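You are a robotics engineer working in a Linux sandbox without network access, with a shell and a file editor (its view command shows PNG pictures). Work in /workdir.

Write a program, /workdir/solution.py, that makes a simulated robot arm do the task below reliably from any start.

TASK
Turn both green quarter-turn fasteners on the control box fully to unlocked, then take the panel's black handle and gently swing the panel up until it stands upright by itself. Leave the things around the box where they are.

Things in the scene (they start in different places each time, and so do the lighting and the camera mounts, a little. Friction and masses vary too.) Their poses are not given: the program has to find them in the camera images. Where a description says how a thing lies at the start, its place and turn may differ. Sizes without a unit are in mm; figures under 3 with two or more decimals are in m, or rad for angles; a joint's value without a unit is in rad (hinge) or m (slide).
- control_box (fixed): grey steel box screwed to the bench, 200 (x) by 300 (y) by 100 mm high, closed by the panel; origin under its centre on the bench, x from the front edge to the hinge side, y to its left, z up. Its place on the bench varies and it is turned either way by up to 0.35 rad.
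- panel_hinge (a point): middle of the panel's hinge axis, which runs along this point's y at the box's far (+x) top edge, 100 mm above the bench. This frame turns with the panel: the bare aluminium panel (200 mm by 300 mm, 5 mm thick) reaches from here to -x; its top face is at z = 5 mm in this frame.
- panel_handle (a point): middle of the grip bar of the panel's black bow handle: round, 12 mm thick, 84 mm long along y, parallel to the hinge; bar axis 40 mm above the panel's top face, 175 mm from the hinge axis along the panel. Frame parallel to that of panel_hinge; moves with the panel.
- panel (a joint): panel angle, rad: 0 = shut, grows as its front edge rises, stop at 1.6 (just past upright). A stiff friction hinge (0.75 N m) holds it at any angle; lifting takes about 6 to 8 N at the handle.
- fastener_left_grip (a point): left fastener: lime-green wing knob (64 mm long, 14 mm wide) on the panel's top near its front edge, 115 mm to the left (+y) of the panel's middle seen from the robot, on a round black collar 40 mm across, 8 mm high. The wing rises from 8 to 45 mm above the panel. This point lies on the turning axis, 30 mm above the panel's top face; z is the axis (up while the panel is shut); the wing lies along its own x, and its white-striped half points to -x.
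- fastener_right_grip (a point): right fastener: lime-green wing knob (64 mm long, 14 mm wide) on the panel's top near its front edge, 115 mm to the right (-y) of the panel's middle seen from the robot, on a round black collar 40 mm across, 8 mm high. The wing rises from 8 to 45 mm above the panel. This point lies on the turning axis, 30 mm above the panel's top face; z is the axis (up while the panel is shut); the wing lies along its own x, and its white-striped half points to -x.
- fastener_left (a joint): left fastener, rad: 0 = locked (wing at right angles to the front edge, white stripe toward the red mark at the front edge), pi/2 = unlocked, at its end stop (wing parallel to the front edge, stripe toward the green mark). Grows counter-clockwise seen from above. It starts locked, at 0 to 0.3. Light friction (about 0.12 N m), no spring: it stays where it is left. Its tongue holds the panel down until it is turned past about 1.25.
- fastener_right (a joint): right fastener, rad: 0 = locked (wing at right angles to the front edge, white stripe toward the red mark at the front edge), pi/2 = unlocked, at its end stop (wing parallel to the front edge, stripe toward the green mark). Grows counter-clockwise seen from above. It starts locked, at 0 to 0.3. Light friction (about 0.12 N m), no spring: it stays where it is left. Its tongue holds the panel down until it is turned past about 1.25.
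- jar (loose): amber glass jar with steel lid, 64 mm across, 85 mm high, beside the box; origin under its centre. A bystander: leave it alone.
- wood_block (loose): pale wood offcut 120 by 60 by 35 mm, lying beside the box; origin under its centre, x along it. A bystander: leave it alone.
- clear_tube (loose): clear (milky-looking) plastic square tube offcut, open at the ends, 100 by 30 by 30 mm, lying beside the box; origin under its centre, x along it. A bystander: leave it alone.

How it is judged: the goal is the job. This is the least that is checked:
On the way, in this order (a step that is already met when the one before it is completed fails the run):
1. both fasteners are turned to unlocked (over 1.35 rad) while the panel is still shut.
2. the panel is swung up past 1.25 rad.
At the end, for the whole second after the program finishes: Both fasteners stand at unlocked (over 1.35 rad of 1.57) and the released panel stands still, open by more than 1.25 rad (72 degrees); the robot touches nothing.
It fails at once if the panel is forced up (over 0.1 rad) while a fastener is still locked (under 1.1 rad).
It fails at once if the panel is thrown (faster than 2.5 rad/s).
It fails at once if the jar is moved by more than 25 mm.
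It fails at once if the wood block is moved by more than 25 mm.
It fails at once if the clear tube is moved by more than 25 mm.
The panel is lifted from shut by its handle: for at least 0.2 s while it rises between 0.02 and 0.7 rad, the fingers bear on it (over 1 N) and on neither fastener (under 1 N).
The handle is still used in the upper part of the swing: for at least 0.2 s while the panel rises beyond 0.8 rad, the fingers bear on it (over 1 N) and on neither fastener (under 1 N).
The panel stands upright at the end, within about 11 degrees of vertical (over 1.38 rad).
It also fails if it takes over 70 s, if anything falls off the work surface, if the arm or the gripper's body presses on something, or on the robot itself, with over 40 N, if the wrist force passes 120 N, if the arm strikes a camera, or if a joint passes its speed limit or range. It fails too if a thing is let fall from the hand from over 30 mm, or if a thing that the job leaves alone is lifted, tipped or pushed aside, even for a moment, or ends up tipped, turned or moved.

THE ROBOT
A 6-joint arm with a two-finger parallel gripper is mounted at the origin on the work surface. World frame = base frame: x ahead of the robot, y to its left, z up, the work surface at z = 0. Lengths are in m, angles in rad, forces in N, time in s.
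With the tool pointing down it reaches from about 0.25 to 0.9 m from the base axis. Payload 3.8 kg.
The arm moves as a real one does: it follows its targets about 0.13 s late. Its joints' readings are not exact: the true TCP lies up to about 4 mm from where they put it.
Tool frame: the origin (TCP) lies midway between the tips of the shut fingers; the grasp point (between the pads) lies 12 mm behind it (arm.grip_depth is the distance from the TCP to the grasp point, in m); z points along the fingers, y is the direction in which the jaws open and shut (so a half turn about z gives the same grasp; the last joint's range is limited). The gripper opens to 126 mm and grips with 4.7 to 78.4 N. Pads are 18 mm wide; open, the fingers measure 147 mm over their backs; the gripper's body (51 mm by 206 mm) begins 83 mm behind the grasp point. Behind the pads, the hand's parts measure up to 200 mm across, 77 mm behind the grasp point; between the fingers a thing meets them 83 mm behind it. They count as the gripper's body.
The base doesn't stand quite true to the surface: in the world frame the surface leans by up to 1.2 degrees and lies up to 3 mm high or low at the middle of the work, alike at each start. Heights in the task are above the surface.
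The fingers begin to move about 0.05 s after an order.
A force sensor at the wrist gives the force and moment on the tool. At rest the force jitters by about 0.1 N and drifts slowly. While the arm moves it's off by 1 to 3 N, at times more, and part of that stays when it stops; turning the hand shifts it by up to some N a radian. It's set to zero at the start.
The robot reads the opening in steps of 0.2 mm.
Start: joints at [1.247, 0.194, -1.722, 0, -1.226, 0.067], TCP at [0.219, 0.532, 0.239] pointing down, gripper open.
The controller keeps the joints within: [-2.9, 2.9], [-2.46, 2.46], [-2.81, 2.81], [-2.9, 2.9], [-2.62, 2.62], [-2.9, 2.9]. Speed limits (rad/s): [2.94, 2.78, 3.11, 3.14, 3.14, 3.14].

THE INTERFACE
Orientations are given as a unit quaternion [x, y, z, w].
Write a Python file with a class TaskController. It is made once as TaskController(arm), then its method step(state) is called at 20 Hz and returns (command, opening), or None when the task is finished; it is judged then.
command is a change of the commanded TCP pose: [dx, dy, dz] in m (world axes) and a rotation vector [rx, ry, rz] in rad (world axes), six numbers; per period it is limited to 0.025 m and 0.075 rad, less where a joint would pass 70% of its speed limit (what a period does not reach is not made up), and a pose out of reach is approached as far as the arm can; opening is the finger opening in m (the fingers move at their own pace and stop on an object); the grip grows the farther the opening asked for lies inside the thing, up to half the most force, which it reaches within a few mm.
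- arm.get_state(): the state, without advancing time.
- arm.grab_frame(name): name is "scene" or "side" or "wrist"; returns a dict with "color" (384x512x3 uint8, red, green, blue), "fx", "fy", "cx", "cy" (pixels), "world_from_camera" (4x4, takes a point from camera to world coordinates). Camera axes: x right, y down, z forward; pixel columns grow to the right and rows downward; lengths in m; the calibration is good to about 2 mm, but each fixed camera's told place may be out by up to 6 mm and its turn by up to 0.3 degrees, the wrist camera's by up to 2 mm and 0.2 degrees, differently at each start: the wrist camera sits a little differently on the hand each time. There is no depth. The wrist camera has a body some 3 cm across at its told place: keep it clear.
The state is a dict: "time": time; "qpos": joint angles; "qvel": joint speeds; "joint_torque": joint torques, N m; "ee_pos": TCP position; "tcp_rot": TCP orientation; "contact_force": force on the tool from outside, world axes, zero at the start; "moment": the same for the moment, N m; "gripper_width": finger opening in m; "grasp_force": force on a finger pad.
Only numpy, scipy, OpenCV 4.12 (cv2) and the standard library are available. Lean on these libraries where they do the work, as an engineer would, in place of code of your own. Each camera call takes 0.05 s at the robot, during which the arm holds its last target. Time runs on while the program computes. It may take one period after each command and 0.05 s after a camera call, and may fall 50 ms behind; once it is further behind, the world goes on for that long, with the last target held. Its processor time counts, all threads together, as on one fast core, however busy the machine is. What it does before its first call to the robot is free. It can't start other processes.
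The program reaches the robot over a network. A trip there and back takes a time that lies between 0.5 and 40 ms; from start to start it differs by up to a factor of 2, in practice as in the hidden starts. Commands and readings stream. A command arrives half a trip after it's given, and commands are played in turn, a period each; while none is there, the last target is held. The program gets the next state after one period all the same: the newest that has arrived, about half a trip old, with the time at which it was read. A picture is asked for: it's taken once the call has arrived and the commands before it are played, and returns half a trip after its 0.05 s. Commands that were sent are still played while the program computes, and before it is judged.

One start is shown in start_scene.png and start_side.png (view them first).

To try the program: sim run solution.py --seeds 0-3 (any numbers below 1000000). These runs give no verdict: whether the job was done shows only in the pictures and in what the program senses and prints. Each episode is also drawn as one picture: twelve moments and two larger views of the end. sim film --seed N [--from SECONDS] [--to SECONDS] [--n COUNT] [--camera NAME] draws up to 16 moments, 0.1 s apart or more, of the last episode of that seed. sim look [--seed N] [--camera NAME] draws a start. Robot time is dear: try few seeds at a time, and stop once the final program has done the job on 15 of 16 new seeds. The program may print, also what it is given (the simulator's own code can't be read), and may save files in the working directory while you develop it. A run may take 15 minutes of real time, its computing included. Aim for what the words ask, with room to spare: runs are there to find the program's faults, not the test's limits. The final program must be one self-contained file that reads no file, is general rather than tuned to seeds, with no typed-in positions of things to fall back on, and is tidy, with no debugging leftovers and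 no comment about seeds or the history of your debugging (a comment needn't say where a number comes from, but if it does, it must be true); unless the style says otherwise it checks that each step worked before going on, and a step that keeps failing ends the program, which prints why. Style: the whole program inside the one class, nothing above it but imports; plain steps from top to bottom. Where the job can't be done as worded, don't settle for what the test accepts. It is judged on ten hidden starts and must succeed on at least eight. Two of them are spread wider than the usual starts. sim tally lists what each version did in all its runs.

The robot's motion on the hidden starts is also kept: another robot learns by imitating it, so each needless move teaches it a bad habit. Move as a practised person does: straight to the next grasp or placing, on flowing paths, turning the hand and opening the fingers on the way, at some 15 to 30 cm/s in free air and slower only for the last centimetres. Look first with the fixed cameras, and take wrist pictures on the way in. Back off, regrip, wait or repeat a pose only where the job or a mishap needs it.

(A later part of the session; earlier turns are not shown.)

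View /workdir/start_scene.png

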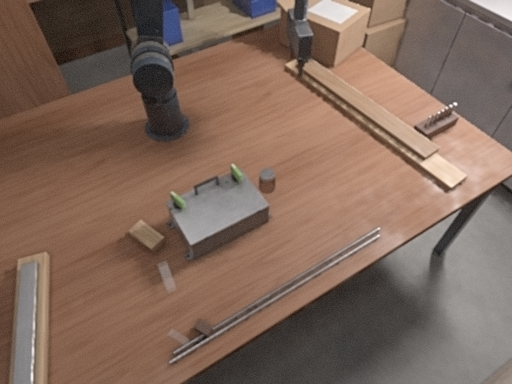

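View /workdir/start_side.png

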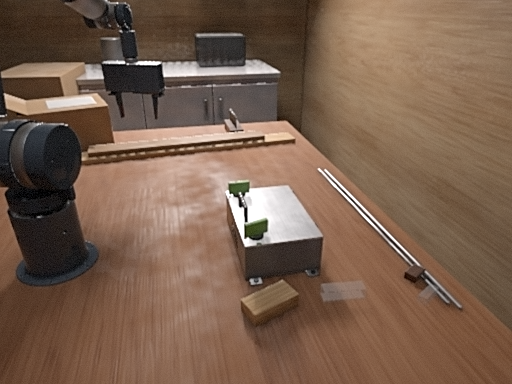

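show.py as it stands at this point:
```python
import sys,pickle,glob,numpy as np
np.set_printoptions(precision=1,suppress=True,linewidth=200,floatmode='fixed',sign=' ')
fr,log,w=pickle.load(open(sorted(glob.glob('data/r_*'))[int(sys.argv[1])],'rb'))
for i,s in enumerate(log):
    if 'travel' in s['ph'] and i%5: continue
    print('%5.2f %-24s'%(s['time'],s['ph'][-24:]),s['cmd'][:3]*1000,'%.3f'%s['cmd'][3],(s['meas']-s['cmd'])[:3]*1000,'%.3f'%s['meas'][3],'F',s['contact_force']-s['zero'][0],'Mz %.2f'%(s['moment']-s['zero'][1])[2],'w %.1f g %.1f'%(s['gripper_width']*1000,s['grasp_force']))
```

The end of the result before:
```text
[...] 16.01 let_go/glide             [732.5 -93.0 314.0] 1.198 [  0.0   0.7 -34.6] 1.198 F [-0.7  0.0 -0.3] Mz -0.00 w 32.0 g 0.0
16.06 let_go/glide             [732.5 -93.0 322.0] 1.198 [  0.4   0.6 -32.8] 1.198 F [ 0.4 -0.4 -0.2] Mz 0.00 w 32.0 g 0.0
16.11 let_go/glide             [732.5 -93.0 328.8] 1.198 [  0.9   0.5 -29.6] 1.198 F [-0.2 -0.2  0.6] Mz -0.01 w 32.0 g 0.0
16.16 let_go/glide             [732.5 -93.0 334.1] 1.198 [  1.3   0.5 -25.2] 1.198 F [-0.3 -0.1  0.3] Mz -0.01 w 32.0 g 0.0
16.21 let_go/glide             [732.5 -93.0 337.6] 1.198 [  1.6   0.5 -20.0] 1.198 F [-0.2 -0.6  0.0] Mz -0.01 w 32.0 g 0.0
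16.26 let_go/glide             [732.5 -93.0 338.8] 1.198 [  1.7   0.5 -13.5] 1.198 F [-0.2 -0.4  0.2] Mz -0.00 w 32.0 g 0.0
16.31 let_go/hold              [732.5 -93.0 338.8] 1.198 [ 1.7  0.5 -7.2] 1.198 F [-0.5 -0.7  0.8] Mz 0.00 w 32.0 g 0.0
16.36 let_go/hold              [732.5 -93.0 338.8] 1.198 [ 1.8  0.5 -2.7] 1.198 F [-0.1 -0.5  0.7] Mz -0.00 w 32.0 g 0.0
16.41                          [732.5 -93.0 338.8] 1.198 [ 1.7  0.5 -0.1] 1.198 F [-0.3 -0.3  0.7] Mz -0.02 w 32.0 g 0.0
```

View /workdir/pics/film_4_0.png

```bash
cd /workdir; python3 show.py -1 | sed -n 122,150p; sim film --seed 0 --from 11.5 --to 16.5 --n 12 --camera side; sim tally
```

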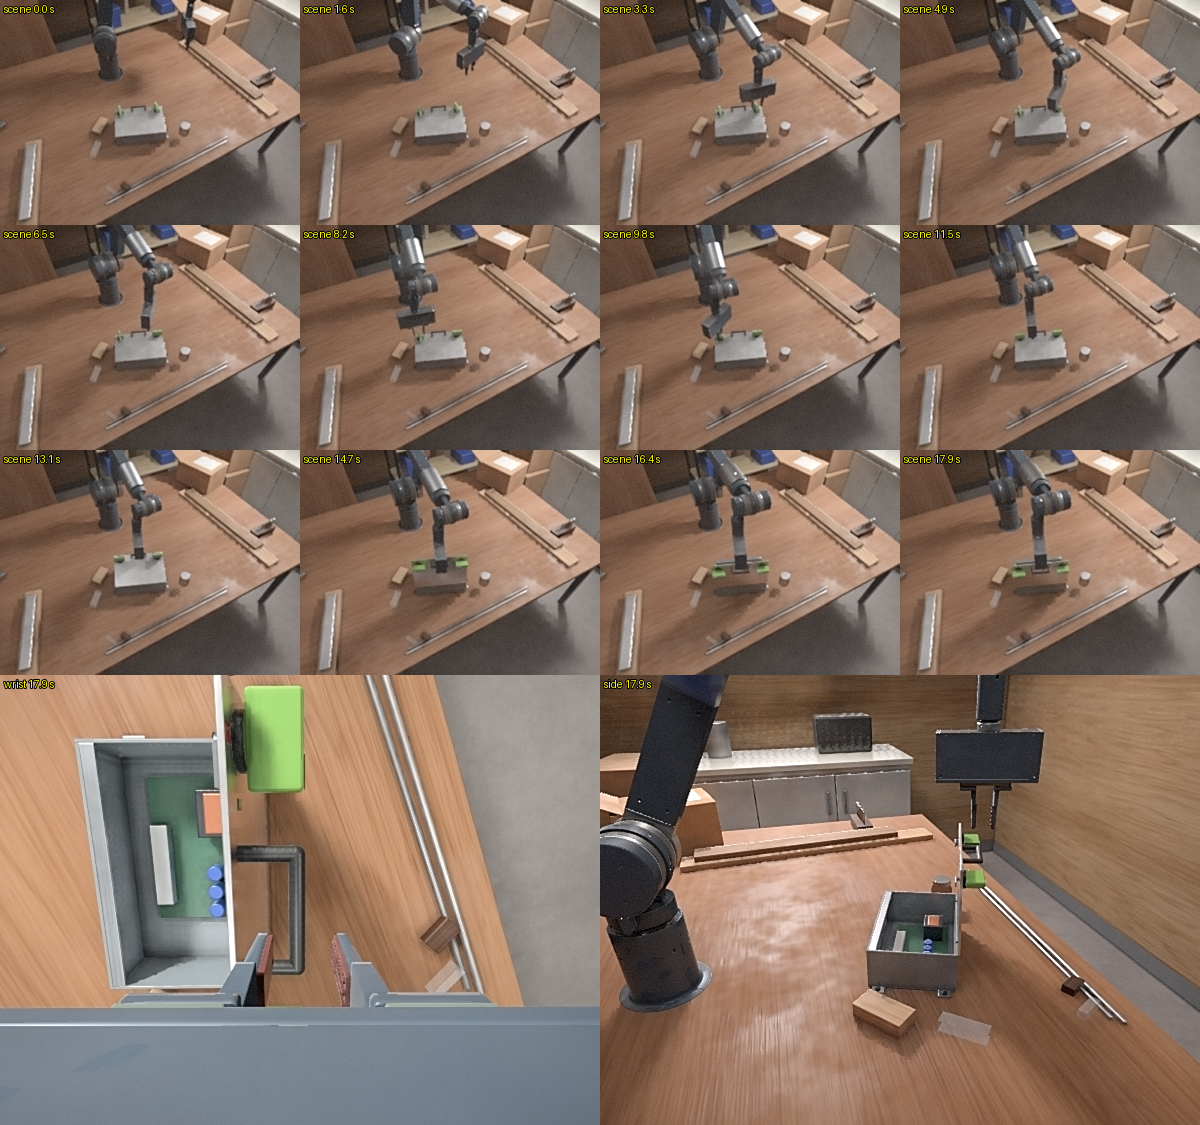

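```text
 9.71 unlock/turn_to_stop      [ 496.2 -121.2  125.0] 0.617 [ 0.5  1.7  1.0] 0.403 F [-0.9 -7.9  0.4] Mz -0.13 w 13.9 g 39.0
 9.76 unlock/turn_to_stop      [ 496.2 -121.5  125.0] 0.679 [ 0.6  2.0  1.0] 0.467 F [-0.1 -8.6  0.5] Mz -0.13 w 13.9 g 39.0
 9.81 unlock/turn_to_stop      [ 496.1 -121.7  125.0] 0.740 [ 0.7  2.3  1.0] 0.530 F [-2.3 -9.0  2.1] Mz -0.12 w 13.9 g 39.0
 9.86 unlock/turn_to_stop      [ 496.1 -122.0  125.0] 0.799 [ 0.8  2.6  1.0] 0.594 F [-2.7 -9.5  1.4] Mz -0.12 w 13.9 g 39.1
 9.91 unlock/turn_to_stop      [ 496.0 -122.4  125.0] 0.855 [ 0.9  2.8  1.0] 0.656 F [-1.9 -9.6  0.8] Mz -0.13 w 13.9 g 39.1
 9.96 unlock/turn_to_stop      [ 495.9 -122.7  125.0] 0.908 [ 0.9  3.2  1.0] 0.718 F [ -1.9 -10.7   0.2] Mz -0.12 w 13.9 g 39.1
10.01 unlock/turn_to_stop      [ 495.9 -123.0  125.0] 0.958 [ 1.0  3.5  1.0] 0.777 F [ -1.6 -10.5  -0.6] Mz -0.11 w 13.9 g 39.1
10.06 unlock/turn_to_stop      [ 495.9 -123.4  125.0] 1.004 [ 1.0  3.9  1.0] 0.835 F [ -0.2 -10.7  -0.0] Mz -0.12 w 13.9 g 39.1
10.11 unlock/turn_to_stop      [ 495.8 -123.8  125.0] 1.045 [ 1.1  4.2  1.0] 0.889 F [ -2.4 -11.6   1.4] Mz -0.11 w 13.9 g 39.1
10.16 unlock/turn_to_stop      [ 495.7 -124.2  125.0] 1.082 [ 1.2  4.6  1.0] 0.941 F [ -2.4 -11.4   0.2] Mz -0.11 w 13.9 g 39.1
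10.21 unlock/turn_to_stop      [ 495.6 -124.5  125.0] 1.113 [ 1.3  5.0  1.0] 0.988 F [ -2.3 -11.8   0.1] Mz -0.11 w 13.9 g 39.1
10.26 unlock/turn_to_stop      [ 495.6 -124.8  125.0] 1.137 [ 1.3  5.1  1.0] 1.031 F [-0.8 -7.1 -0.4] Mz -0.11 w 13.9 g 39.1
10.31 unlock/turn_to_stop      [ 495.6 -124.8  125.0] 1.156 [ 1.3  4.9  1.0] 1.069 F [ 1.5 -1.6 -0.3] Mz -0.11 w 13.9 g 39.1
10.36 unlock/turn_to_stop      [ 495.6 -124.8  125.0] 1.171 [ 1.4  4.8  1.0] 1.102 F [ 0.4  1.8  1.3] Mz -0.09 w 13.9 g 39.1
10.41 unlock/turn_to_stop      [ 495.6 -124.7  125.0] 1.186 [ 1.4  4.7  1.0] 1.129 F [ 0.4  3.6  0.8] Mz -0.11 w 13.9 g 39.1
10.46 unlock/turn_to_stop      [ 495.7 -124.6  125.0] 1.201 [ 1.3  4.7  1.0] 1.151 F [ 1.1  3.5  0.2] Mz -0.09 w 13.9 g 39.1
10.51 unlock/turn_to_stop      [ 495.7 -124.6  125.0] 1.216 [ 1.3  4.6  1.0] 1.170 F [ 1.2  3.2  0.6] Mz -0.11 w 13.9 g 39.1
10.56 unlock/turn_to_stop      [ 495.7 -124.5  125.0] 1.231 [ 1.3  4.6  1.0] 1.186 F [ 1.4  3.2  0.4] Mz -0.10 w 13.9 g 39.1
10.61 unlock/turn_to_stop      [ 495.7 -124.5  125.0] 1.246 [ 1.3  4.5  1.0] 1.202 F [ 1.7  2.8  0.2] Mz -0.10 w 13.9 g 39.1
10.66 unlock/turn_to_stop      [ 495.8 -124.4  125.0] 1.261 [ 1.3  4.5  1.0] 1.217 F [ 2.5  2.6 -0.1] Mz -0.28 w 13.9 g 39.2
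10.71 unlock/release           [ 495.8 -124.4  125.0] 1.261 [ 1.3  4.5  1.0] 1.231 F [ 2.7  2.4 -0.5] Mz -0.59 w 14.0 g 39.4
10.76 unlock/release           [ 495.8 -124.4  125.0] 1.261 [ 1.3  4.5  1.0] 1.245 F [ 0.3  2.4  0.8] Mz -0.84 w 14.0 g 39.9
10.81 take_handle/glide        [ 496.1 -123.4  125.0] 1.260 [ 0.9  3.3  1.0] 1.258 F [ 0.0  0.0  0.0] Mz 0.00 w 19.0 g 0.0
10.86 take_handle/glide        [ 496.9 -120.5  125.0] 1.259 [-0.0 -0.0  1.0] 1.263 F [ 0.3  0.6  0.4] Mz -0.00 w 27.9 g 0.0
10.91 take_handle/glide        [ 498.3 -115.9  125.0] 1.256 [-1.5 -5.0  1.0] 1.263 F [ 0.6  0.3  0.3] Mz 0.00 w 38.5 g 0.0
10.96 take_handle/glide        [ 500.0 -109.9  125.0] 1.253 [ -3.2 -11.0   1.0] 1.263 F [ 0.4  0.5  0.1] Mz -0.00 w 46.0 g 0.0
11.01 take_handle/glide        [ 502.1 -102.7  125.0] 1.249 [ -5.3 -17.9   1.0] 1.258 F [ 0.1 -0.3 -0.1] Mz -0.00 w 48.6 g 0.0
11.06 take_handle/glide        [504.5 -94.6 125.0] 1.245 [ -7.2 -24.0   0.9] 1.252 F [ 0.5 -0.7  0.6] Mz -0.00 w 49.6 g 0.0
11.11 take_handle/glide        [507.1 -85.8 125.0] 1.240 [ -8.9 -28.4   0.5] 1.247 F [ 0.1 -1.2 -0.1] Mz -0.01 w 49.8 g 0.0
picture: /workdir/pics/part_0_0.png
version 1, probe.py: 1 runs, on seeds 0; peak wrist force 0 N, highest fall 0 mm, largest shift of a thing to be left alone 0 mm
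version 2, probe.py: 2 runs, on seeds 6,11; peak wrist force 2 N, highest fall 0 mm, largest shift of a thing to be left alone 0 mm
version 3, dev.py: 1 runs, on seeds 0; peak wrist force 18 N, highest fall 0 mm, largest shift of a thing to be left alone 0 mm
The program as it stands hasn't run.
```

View /workdir/pics/part_0_0.png

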